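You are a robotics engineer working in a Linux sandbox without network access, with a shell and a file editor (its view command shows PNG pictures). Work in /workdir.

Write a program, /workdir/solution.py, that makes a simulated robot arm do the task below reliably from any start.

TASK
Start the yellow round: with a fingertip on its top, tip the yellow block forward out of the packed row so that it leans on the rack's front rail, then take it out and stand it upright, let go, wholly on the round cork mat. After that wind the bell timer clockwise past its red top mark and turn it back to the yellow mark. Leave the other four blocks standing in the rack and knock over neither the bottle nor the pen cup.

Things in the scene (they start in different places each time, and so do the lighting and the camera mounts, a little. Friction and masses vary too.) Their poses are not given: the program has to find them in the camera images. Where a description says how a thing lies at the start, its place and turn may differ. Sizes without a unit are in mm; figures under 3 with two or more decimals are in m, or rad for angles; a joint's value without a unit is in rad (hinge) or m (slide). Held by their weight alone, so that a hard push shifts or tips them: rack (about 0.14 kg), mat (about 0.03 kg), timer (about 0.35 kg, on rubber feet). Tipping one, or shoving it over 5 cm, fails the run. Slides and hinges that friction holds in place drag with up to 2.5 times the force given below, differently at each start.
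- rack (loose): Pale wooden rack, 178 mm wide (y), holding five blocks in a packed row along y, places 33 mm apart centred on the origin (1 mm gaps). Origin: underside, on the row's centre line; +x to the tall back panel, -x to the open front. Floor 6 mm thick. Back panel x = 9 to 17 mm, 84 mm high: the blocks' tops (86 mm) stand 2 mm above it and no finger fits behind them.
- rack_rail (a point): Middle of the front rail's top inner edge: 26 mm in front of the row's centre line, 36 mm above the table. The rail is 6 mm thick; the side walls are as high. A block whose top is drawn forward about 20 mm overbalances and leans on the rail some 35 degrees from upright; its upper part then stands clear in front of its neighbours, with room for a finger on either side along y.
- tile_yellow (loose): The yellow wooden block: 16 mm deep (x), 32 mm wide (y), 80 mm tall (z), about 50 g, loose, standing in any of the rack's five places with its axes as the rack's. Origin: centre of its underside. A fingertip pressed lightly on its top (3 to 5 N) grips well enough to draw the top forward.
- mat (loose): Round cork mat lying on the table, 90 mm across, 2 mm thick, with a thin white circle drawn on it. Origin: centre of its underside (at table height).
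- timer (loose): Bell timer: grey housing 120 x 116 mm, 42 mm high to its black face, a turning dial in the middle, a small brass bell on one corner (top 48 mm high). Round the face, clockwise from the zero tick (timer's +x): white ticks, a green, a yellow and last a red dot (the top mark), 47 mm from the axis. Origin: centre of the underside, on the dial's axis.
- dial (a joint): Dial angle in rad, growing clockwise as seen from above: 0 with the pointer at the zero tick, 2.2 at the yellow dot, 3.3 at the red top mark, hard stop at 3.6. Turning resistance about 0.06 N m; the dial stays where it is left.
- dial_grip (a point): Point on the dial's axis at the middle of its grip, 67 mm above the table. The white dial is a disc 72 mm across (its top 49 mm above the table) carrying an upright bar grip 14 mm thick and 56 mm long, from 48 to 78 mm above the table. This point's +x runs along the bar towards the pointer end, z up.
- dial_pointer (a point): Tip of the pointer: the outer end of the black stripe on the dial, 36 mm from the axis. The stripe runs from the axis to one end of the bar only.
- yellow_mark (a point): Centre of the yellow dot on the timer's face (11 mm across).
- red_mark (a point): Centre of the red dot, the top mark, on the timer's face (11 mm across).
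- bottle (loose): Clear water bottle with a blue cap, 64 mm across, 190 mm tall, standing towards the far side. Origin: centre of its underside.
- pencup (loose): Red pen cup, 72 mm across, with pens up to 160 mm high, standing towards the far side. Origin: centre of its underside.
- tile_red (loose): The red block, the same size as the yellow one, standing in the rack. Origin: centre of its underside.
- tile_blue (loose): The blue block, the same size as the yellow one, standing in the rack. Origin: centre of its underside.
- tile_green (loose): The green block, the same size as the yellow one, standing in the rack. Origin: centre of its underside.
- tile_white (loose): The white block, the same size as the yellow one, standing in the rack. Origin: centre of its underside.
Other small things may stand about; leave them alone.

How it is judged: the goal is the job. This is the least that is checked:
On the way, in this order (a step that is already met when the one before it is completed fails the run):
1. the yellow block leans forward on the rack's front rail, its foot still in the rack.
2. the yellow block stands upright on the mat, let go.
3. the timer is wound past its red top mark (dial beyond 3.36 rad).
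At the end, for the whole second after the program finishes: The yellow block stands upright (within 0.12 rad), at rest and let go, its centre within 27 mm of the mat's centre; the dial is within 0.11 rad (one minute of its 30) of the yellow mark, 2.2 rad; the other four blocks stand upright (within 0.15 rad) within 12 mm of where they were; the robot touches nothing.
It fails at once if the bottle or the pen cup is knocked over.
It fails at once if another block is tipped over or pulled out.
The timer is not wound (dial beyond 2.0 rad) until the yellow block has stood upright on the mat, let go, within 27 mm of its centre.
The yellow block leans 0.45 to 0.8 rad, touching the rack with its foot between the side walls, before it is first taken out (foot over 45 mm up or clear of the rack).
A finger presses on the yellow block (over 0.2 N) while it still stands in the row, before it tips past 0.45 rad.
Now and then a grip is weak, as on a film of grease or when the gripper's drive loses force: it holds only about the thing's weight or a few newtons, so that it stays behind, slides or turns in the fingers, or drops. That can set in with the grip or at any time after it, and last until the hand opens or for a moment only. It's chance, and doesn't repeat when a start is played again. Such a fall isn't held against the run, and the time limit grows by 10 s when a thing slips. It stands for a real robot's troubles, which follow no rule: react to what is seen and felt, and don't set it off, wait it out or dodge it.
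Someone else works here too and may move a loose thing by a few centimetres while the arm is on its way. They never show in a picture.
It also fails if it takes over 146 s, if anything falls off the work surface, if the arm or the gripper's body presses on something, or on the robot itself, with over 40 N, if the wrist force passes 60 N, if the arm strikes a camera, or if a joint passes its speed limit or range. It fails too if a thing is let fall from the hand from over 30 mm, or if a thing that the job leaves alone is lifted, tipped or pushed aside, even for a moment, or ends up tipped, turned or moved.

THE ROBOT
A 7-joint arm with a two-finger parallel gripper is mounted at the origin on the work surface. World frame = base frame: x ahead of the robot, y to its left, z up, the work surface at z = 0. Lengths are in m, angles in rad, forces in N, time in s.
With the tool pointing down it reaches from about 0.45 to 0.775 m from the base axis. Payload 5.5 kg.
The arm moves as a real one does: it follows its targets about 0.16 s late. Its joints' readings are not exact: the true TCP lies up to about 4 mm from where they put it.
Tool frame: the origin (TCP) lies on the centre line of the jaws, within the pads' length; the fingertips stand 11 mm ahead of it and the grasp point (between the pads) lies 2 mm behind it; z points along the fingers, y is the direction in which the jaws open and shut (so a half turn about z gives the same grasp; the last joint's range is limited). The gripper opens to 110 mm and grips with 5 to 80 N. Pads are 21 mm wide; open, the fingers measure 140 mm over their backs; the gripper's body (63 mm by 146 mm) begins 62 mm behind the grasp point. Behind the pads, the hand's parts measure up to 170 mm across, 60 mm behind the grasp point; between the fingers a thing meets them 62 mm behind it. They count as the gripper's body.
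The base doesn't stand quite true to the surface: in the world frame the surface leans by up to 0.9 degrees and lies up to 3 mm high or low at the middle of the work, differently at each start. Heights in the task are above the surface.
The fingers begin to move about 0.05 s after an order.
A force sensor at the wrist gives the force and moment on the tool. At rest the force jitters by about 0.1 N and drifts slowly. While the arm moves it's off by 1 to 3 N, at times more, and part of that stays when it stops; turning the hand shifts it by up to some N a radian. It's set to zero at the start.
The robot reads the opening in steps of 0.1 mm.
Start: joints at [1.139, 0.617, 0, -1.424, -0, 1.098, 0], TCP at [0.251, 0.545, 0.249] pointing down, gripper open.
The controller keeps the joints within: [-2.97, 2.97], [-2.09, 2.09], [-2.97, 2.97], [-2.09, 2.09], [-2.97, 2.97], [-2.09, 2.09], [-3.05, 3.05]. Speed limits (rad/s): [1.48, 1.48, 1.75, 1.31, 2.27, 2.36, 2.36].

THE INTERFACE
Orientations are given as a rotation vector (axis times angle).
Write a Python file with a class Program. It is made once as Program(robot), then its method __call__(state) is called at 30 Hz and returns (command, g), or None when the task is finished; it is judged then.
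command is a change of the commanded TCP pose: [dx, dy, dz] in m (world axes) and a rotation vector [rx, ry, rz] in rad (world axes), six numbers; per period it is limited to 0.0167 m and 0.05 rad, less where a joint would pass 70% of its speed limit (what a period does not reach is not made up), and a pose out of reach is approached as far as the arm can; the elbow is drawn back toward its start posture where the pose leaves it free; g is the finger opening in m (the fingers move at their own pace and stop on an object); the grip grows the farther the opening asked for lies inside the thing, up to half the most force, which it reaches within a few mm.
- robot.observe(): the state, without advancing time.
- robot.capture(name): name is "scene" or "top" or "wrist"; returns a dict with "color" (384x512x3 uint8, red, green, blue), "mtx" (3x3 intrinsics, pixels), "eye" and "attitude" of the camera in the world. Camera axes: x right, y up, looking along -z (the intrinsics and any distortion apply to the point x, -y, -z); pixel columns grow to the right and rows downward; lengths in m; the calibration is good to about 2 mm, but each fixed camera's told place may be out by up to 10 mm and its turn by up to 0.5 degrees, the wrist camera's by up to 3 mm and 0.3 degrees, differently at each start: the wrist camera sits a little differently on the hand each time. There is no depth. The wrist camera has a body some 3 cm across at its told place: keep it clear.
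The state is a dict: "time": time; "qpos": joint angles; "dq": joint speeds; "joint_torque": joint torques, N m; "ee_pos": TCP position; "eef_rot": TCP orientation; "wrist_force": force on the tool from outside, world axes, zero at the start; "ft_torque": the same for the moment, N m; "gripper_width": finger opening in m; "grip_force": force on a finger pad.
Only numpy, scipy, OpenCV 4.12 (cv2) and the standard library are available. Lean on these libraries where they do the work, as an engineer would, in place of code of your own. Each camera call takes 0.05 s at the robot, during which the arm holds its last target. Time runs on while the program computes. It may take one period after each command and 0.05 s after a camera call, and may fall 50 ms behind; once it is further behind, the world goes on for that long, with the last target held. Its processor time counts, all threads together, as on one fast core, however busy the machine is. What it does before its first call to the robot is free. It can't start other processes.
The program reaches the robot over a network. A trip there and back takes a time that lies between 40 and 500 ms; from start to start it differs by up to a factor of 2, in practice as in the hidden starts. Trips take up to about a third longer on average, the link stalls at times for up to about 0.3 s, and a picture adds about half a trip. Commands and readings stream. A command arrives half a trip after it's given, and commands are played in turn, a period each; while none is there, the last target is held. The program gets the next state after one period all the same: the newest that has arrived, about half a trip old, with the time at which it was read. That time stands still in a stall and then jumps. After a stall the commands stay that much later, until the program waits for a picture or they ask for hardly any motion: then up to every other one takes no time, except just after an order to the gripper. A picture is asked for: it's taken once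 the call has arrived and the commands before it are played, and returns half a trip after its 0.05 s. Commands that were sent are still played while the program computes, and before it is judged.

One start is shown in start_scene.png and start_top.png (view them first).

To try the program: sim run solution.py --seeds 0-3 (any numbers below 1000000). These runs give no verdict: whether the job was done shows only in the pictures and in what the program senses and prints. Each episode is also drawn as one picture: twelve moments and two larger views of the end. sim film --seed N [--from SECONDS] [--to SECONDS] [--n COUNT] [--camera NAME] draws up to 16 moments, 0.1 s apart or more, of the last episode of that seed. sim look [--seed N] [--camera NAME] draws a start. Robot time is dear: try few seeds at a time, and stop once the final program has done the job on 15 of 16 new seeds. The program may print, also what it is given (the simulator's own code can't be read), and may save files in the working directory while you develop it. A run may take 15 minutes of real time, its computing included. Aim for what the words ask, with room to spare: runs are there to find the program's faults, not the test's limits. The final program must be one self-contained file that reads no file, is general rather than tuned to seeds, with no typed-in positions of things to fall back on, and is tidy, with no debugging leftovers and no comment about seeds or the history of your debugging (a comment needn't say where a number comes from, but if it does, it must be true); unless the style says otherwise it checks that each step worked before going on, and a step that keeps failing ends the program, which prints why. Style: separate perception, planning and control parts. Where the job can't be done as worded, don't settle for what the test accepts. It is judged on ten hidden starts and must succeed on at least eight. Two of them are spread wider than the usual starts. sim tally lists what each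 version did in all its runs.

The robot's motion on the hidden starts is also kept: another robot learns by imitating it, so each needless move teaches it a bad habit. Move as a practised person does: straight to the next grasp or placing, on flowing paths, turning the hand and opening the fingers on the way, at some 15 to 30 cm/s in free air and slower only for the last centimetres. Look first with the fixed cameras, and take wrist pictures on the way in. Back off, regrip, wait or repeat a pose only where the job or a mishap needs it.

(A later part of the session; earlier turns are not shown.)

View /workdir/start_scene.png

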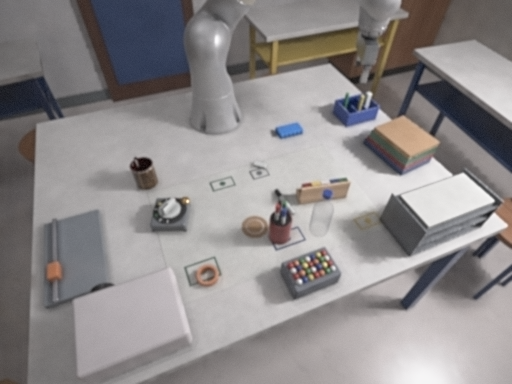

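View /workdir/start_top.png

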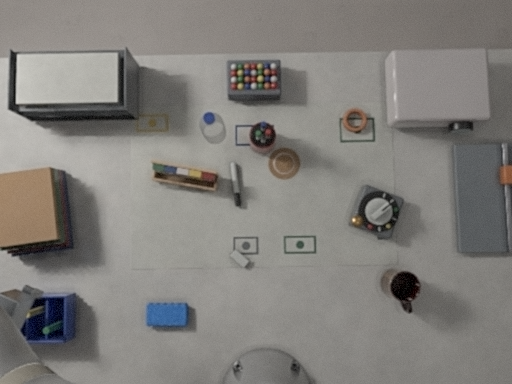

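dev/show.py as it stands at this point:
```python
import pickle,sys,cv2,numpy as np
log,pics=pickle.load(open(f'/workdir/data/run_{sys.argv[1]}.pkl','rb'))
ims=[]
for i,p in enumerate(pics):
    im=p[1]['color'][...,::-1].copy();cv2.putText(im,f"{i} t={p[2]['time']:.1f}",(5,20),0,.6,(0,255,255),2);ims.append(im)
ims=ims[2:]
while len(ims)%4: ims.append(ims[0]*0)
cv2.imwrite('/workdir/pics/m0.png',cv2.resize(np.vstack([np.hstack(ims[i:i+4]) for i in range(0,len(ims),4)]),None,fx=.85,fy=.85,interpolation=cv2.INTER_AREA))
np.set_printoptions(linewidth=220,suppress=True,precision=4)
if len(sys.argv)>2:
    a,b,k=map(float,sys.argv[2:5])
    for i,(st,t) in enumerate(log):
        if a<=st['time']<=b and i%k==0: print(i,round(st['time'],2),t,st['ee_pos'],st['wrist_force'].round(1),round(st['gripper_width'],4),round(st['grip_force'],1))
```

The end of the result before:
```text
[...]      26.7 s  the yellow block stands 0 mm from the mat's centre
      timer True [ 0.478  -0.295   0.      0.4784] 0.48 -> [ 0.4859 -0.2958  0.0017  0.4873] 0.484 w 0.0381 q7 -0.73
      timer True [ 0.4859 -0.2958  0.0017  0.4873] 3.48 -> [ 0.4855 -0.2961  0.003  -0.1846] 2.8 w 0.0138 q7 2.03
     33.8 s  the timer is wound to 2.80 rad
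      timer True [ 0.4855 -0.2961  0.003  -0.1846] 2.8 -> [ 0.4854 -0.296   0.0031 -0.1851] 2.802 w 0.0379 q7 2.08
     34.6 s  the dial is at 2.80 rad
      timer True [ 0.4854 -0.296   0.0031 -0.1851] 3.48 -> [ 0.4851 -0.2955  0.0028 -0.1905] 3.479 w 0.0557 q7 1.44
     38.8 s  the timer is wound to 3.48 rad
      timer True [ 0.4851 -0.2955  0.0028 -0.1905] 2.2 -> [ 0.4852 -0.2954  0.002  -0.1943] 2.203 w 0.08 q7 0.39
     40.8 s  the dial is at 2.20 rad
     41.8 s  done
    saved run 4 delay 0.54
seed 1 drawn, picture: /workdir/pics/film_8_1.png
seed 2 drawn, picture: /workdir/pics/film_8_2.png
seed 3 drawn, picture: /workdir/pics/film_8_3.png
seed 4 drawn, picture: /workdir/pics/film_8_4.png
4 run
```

```bash
cd /workdir; python3 dev/show.py 3; cp pics/m0.png pics/a.png; python3 dev/show.py 1 8 14 4; cp pics/m0.png pics/b.png; python3 dev/show.py 4 29 39 5; cp pics/m0.png pics/c.png
```

View /workdir/pics/a.png

View /workdir/pics/b.png

View /workdir/pics/c.png

```text
180 8.38 [ 0.4311  0.0993  0.097  -0.154   0.0615  0.0061  0.056 ] [0.4316 0.0989 0.1012] [-0.7 -0.3  0.3] 0.056 0.0
184 8.52 [ 0.4297  0.1004  0.0834 -0.1447  0.0573 -0.0068  0.056 ] [0.4316 0.0989 0.1012] [-0.4 -0.3  0.1] 0.056 0.0
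188 8.65 [ 0.4287  0.1006  0.0676 -0.1424  0.0563 -0.0101  0.056 ] [0.4316 0.0989 0.1011] [-0.3 -0.2  0.3] 0.056 0.0
192 8.78 [ 0.4281  0.1006  0.057  -0.1424  0.0563 -0.0101  0.056 ] [0.4314 0.0991 0.0988] [-0.3 -0.9  1.2] 0.056 0.0
196 8.91 [ 0.428   0.1006  0.0552 -0.1424  0.0563 -0.0101  0.056 ] [0.4305 0.0999 0.0898] [-0.7 -0.1  0.9] 0.056 0.0
200 9.05 [ 0.428   0.1006  0.0552 -0.1424  0.0563 -0.0101  0.0517] [0.4294 0.1004 0.0754] [-0.4 -0.6  0.2] 0.056 0.0
204 9.18 [ 0.428   0.1006  0.0552 -0.1424  0.0563 -0.0101  0.0343] [0.4285 0.1005 0.0636] [-0.3 -0.2 -1.2] 0.056 0.0
208 9.31 [ 0.428   0.1006  0.0552 -0.1424  0.0563 -0.0101  0.03  ] [0.4281 0.1005 0.0573] [-0.2 -0.2 -0.4] 0.056 0.0
212 9.45 [ 0.428   0.1006  0.0552 -0.1424  0.0563 -0.0101  0.03  ] [0.428  0.1006 0.0556] [-0.5 -0.1 -0.2] 0.0507 0.0
216 9.57 [ 0.428   0.1006  0.0552 -0.1424  0.0563 -0.0101  0.03  ] [0.428  0.1005 0.0553] [-0.4 -0.5  0. ] 0.0352 0.0
220 9.72 [ 0.427   0.1007  0.0573 -0.1424  0.0563 -0.0101  0.03  ] [0.428  0.1006 0.0552] [-0.4 -0.3  1.1] 0.0319 39.9
224 9.84 [ 0.4222  0.1014  0.068  -0.1424  0.0563 -0.0101  0.03  ] [0.428  0.1006 0.0552] [-0.6 -0.5  1.1] 0.0319 39.9
228 9.97 [ 0.4156  0.1022  0.0825 -0.1424  0.0563 -0.0101  0.03  ] [0.428  0.1006 0.0552] [-0.5 -0.6  1. ] 0.0319 39.9
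232 10.11 [ 0.4089  0.1031  0.0971 -0.1425  0.0563 -0.0101  0.03  ] [0.4276 0.1006 0.056 ] [-0.  -0.5 -1.4] 0.0319 39.9
236 10.24 [ 0.4036  0.1034  0.1163 -0.1544  0.0612 -0.01    0.03  ] [0.4249 0.1009 0.0619] [-0.2 -0.9 -1.3] 0.0319 39.9
240 10.38 [ 0.4072  0.0996  0.1448 -0.243   0.0975 -0.0094  0.03  ] [0.4192 0.1018 0.0746] [-0.5  0.  -0.8] 0.0319 39.9
244 10.51 [ 0.4206  0.0912  0.164  -0.4016  0.1626 -0.0084  0.03  ] [0.4133 0.1026 0.0877] [-0.2 -0.1 -0.6] 0.0319 39.9
248 10.65 [ 0.4365  0.0813  0.1727 -0.5681  0.2309 -0.0074  0.03  ] [0.4069 0.1033 0.1053] [-0.8  0.4 -2.5] 0.0319 39.9
252 10.78 [ 0.4528  0.0704  0.1765 -0.7346  0.2992 -0.0063  0.03  ] [0.406  0.1015 0.1288] [-2.5  0.6 -0.2] 0.0319 39.9
256 10.92 [ 0.4693  0.0584  0.1769 -0.9012  0.3675 -0.0052  0.03  ] [0.4143 0.0955 0.1515] [-1.5  0.6  1.6] 0.0319 39.9
260 11.04 [ 0.4857  0.0454  0.1743 -1.0677  0.4358 -0.0041  0.03  ] [0.4268 0.0875 0.165 ] [-0.6  0.5  0.9] 0.0319 39.9
264 11.18 [ 0.502   0.0313  0.1686 -1.2342  0.5042 -0.0031  0.03  ] [0.4432 0.0769 0.173 ] [-0.4  0.1  0.1] 0.0319 39.9
268 11.32 [ 0.5181  0.0162  0.1588 -1.4007  0.5725 -0.002   0.03  ] [0.4594 0.0657 0.1758] [-1.   0.2  0.2] 0.0319 39.9
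272 11.45 [ 0.5336  0.0003  0.1416 -1.5648  0.6398 -0.0009  0.03  ] [0.4757 0.0535 0.1751] [-0.   0.2  0.5] 0.0319 39.9
276 11.58 [ 0.5445 -0.0117  0.1151 -1.6825  0.6881 -0.0002  0.03  ] [0.4921 0.0402 0.1713] [ 0.2 -0.3 -0.8] 0.0319 39.9
280 11.71 [ 0.5471 -0.0147  0.1016 -1.711   0.6998 -0.      0.03  ] [0.5073 0.0268 0.1644] [-0.4  0.6  0.4] 0.0319 39.9
284 12.34 [ 0.5472 -0.0147  0.101  -1.711   0.6998  0.      0.03  ] [ 0.5469 -0.0145  0.1016] [-0.6 -0.  -0.8] 0.0319 39.9
288 12.53 [ 0.5467 -0.0147  0.1053 -1.6684  0.682   0.      0.0315] [ 0.5471 -0.0147  0.101 ] [-0.8 -0.  -0.6] 0.0319 39.9
292 12.68 [ 0.5449 -0.0148  0.1147 -1.5276  0.6235  0.      0.0366] [ 0.5472 -0.0148  0.1009] [-0.7  0.1 -0.5] 0.0319 39.9
296 12.81 [ 0.5429 -0.0148  0.1219 -1.3615  0.5544  0.      0.0425] [ 0.5472 -0.0147  0.101 ] [-0.9  0.1 -0.7] 0.0319 39.9
300 12.94 [ 0.5409 -0.0149  0.1278 -1.1953  0.4852  0.      0.0484] [ 0.5467 -0.0147  0.1033] [-1.6 -0.4 -1.5] 0.0323 1.8
304 13.07 [ 0.5389 -0.015   0.1331 -1.0291  0.4161  0.      0.0543] [ 0.5455 -0.0144  0.1102] [-0.8 -0.6 -0.1] 0.0367 0.0
308 13.21 [ 0.5369 -0.015   0.1381 -0.8629  0.3469  0.      0.0603] [ 0.5437 -0.014   0.1177] [-0.3 -0.6 -0.4] 0.0425 0.0
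312 13.32 [ 0.5348 -0.0151  0.1429 -0.6967  0.2778  0.      0.0662] [ 0.5418 -0.0141  0.1234] [-0.1  0.3 -0.2] 0.0478 0.0
316 13.47 [ 0.5328 -0.0151  0.1474 -0.5306  0.2087  0.      0.0721] [ 0.5394 -0.0144  0.1298] [ 0.3 -0.2 -0. ] 0.0544 0.0
320 13.6 [ 0.5308 -0.0152  0.1517 -0.3644  0.1395  0.      0.078 ] [ 0.5376 -0.0146  0.1347] [-0.7 -0.8 -0.1] 0.06 0.0
324 13.74 [ 0.5288 -0.0152  0.1559 -0.1984  0.0705  0.      0.084 ] [ 0.5355 -0.0149  0.1399] [-0.3 -0.8 -0.6] 0.0662 0.0
328 13.87 [ 0.5272 -0.0152  0.1591 -0.0648  0.0149  0.      0.0887] [ 0.5337 -0.0151  0.1443] [-0.3 -0.2 -0.7] 0.0718 0.0
332 14.0 [ 0.5267 -0.0153  0.16   -0.0293  0.0001  0.      0.09  ] [ 0.5318 -0.0152  0.1488] [-0.6 -0.4  0.1] 0.0777 0.0
680 29.33 [ 0.4731 -0.295   0.1237 -0.0015  0.      0.      0.038 ] [ 0.4729 -0.2947  0.1244] [-0.1  0.6 -0.2] 0.0381 0.0
685 29.49 [ 0.4777 -0.2953  0.1148  0.0001  0.      0.      0.038 ] [ 0.473  -0.295   0.1241] [-0.1  1.  -0. ] 0.0381 0.0
690 29.66 [ 0.4848 -0.2957  0.0968  0.0027  0.      0.      0.038 ] [ 0.473  -0.2949  0.124 ] [-0.2  0.9 -0.1] 0.0381 0.0
695 29.82 [ 0.4859 -0.2957  0.078   0.0031  0.      0.      0.038 ] [ 0.4739 -0.2951  0.1224] [-0.3  0.7  0.9] 0.0381 0.0
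700 30.0 [ 0.4859 -0.2957  0.0708  0.0031  0.      0.      0.038 ] [ 0.4793 -0.2955  0.1114] [0.2 0.4 1.2] 0.0381 0.0
705 30.16 [ 0.4859 -0.2957  0.0707  0.0031  0.      0.      0.038 ] [ 0.4843 -0.2957  0.095 ] [0.  0.8 0.5] 0.0381 0.0
710 30.33 [ 0.4859 -0.2957  0.0707  0.0031  0.      0.      0.0151] [ 0.4856 -0.2957  0.0779] [-0.   1.5 -1.4] 0.0381 0.0
715 30.5 [ 0.4859 -0.2957  0.0707  0.0031  0.      0.      0.006 ] [ 0.4858 -0.2957  0.0719] [-0.1  0.9 -0.5] 0.0381 0.0
720 30.66 [ 0.4859 -0.2957  0.0707  0.0031  0.      0.      0.006 ] [ 0.4859 -0.2957  0.0709] [-0.1  1.  -0.2] 0.026 0.0
725 30.82 [ 0.4859 -0.2957  0.0707 -0.0083  0.      0.      0.006 ] [ 0.4859 -0.2957  0.0707] [-0.4  1.3  1.6] 0.0138 40.0
730 30.99 [ 0.4859 -0.2957  0.0707 -0.1551  0.      0.      0.006 ] [ 0.4859 -0.2957  0.0707] [-0.5  1.7  2.1] 0.0138 40.0
735 31.17 [ 0.4859 -0.2957  0.0707 -0.3794  0.      0.      0.006 ] [ 0.4859 -0.2957  0.0707] [-0.4  1.7  2.2] 0.0138 40.0
740 31.32 [ 0.4859 -0.2957  0.0707 -0.6044  0.      0.      0.006 ] [ 0.4859 -0.2957  0.0707] [-0.7  2.2  3. ] 0.0138 40.0
745 31.49 [ 0.4859 -0.2957  0.0707 -0.8294  0.      0.      0.006 ] [ 0.4859 -0.2957  0.0707] [-0.6  2.2  3.2] 0.0138 40.0
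750 31.67 [ 0.4859 -0.2957  0.0707 -1.0544  0.      0.      0.006 ] [ 0.4858 -0.2957  0.0707] [-1.2  2.7  3.9] 0.0138 40.0
755 31.82 [ 0.4859 -0.2957  0.0707 -1.2794  0.      0.      0.006 ] [ 0.4858 -0.2957  0.0707] [-0.1  1.5  3.2] 0.0138 40.0
760 32.0 [ 0.4859 -0.2957  0.0707 -1.5044  0.      0.      0.006 ] [ 0.4859 -0.2958  0.0707] [1.3 0.1 1.5] 0.0138 40.0
765 32.16 [ 0.4859 -0.2957  0.0707 -1.7294  0.      0.      0.006 ] [ 0.4859 -0.2959  0.0707] [0.8 1.1 0.6] 0.0138 40.0
770 32.33 [ 0.4859 -0.2957  0.0707 -1.9544  0.      0.      0.006 ] [ 0.4859 -0.2959  0.0707] [ 2.5 -0.2  2. ] 0.0138 40.0
775 32.5 [ 0.4859 -0.2957  0.0707 -2.1794  0.      0.      0.006 ] [ 0.486  -0.2959  0.0708] [ 1.3 -0.7  2.2] 0.0138 40.0
780 32.66 [ 0.4859 -0.2957  0.0707 -2.4044  0.      0.      0.006 ] [ 0.486  -0.2959  0.0708] [ 1.9 -0.5  3.1] 0.0138 40.0
785 32.83 [ 0.4859 -0.2957  0.0707 -2.6294  0.      0.      0.006 ] [ 0.4859 -0.296   0.0708] [ 1.6 -0.8  3.9] 0.0138 40.0
790 33.0 [ 0.4859 -0.2957  0.0707 -2.8524  0.      0.      0.006 ] [ 0.4859 -0.296   0.0708] [ 1.  -1.7  4.3] 0.0138 40.0
795 33.17 [ 0.4859 -0.2957  0.0707 -2.9846  0.      0.      0.006 ] [ 0.4859 -0.296   0.0708] [ 1.2 -1.5  4.8] 0.0138 40.0
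800 33.84 [ 0.4859 -0.2957  0.0707 -2.9927  0.      0.      0.0151] [ 0.4859 -0.2962  0.0709] [ 0.4 -3.5  5.5] 0.0138 40.0
805 34.0 [ 0.4859 -0.2957  0.0707 -2.9927  0.      0.      0.038 ] [ 0.4859 -0.2962  0.0709] [ 0.1 -3.6  5.7] 0.0138 40.0
810 34.66 [ 0.4859 -0.2957  0.071  -2.9927  0.      0.      0.038 ] [ 0.4859 -0.2958  0.0707] [ 1.5  0.  -0.1] 0.0379 0.0
815 34.83 [ 0.4859 -0.2957  0.081  -2.9927  0.      0.      0.038 ] [ 0.4859 -0.2958  0.0707] [1.4 0.1 0.1] 0.0381 0.0
820 35.0 [ 0.4859 -0.2957  0.0971 -2.9519  0.      0.      0.0391] [ 0.4859 -0.2957  0.0707] [ 1.5 -0.  -0.2] 0.0381 0.0
825 35.16 [ 0.4858 -0.2958  0.1001 -2.7605  0.      0.      0.0442] [ 0.4858 -0.2956  0.0724] [ 1.3  0.3 -1.1] 0.0381 0.0
830 35.33 [ 0.4858 -0.2958  0.1001 -2.5355  0.      0.      0.0502] [ 0.4859 -0.2956  0.0837] [ 1.4 -0.1 -1. ] 0.0383 0.0
835 35.49 [ 0.4857 -0.2958  0.1001 -2.3105  0.      0.      0.0562] [ 0.4859 -0.2957  0.0958] [1.2 0.5 1. ] 0.0415 0.0
840 35.66 [ 0.4856 -0.2958  0.1001 -2.0855  0.      0.      0.0622] [ 0.4857 -0.2957  0.0992] [1.5 0.7 0.5] 0.0473 0.0
845 35.83 [ 0.4855 -0.2959  0.1001 -1.8605  0.      0.      0.0682] [ 0.4855 -0.2957  0.0997] [ 1.7  0.4 -0.2] 0.0533 0.0
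850 35.99 [ 0.4855 -0.2959  0.1001 -1.6355  0.      0.      0.0742] [ 0.4855 -0.2957  0.0998] [ 1.5 -0.1 -0.1] 0.0594 0.0
855 36.16 [ 0.4854 -0.2959  0.0965 -1.4507  0.      0.      0.0791] [ 0.4854 -0.2958  0.0999] [ 1.4  0.7 -0.4] 0.0653 0.0
860 36.33 [ 0.4854 -0.2959  0.0803 -1.4166  0.      0.      0.08  ] [ 0.4854 -0.2958  0.0999] [1.3 1.3 0. ] 0.0713 0.0
865 36.49 [ 0.4854 -0.2959  0.0722 -1.4166  0.      0.      0.08  ] [ 0.4854 -0.2958  0.0996] [1.  1.  0.4] 0.0771 0.0
870 36.66 [ 0.4854 -0.2959  0.0721 -1.4166  0.      0.      0.08  ] [ 0.4855 -0.296   0.0936] [0.6 1.1 1.3] 0.0797 0.0
875 36.83 [ 0.4854 -0.2959  0.0721 -1.4166  0.      0.      0.0571] [ 0.4854 -0.2959  0.08  ] [ 0.9  1.4 -0.8] 0.08 0.0
880 36.98 [ 0.4854 -0.2959  0.0721 -1.4166  0.      0.      0.048 ] [ 0.4854 -0.2958  0.0736] [ 1.3  1.2 -0.6] 0.08 0.0
885 37.16 [ 0.4854 -0.2959  0.0721 -1.4166  0.      0.      0.048 ] [ 0.4854 -0.2959  0.0722] [ 0.7  1.1 -0.2] 0.0679 0.0
890 37.27 [ 0.4854 -0.2959  0.0721 -1.428   0.      0.      0.048 ] [ 0.4855 -0.2959  0.0722] [0.3 1.  2.4] 0.0557 40.0
895 37.49 [ 0.4854 -0.2959  0.0721 -1.5747  0.      0.      0.048 ] [ 0.4855 -0.2959  0.0721] [0.9 1.5 2.7] 0.0557 40.0
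900 37.66 [ 0.4854 -0.2959  0.0721 -1.7991  0.      0.      0.048 ] [ 0.4855 -0.2959  0.0721] [0.8 1.5 2.8] 0.0557 40.0
905 37.83 [ 0.4854 -0.2959  0.0721 -2.0131  0.      0.      0.048 ] [ 0.4855 -0.2959  0.0721] [0.9 1.4 2.9] 0.0557 40.0
910 37.99 [ 0.4854 -0.2959  0.0721 -2.0935  0.      0.      0.048 ] [ 0.4855 -0.2959  0.0721] [0.8 1.1 2.8] 0.0557 40.0
915 38.82 [ 0.4854 -0.2959  0.0721 -2.0829  0.      0.      0.048 ] [ 0.4854 -0.2959  0.0721] [ 1.2  0.4 -0.2] 0.0557 40.0
920 38.99 [ 0.4854 -0.2959  0.0721 -1.9362  0.      0.      0.048 ] [ 0.4854 -0.2959  0.0721] [ 1.4  0.5 -0.2] 0.0557 40.0
```

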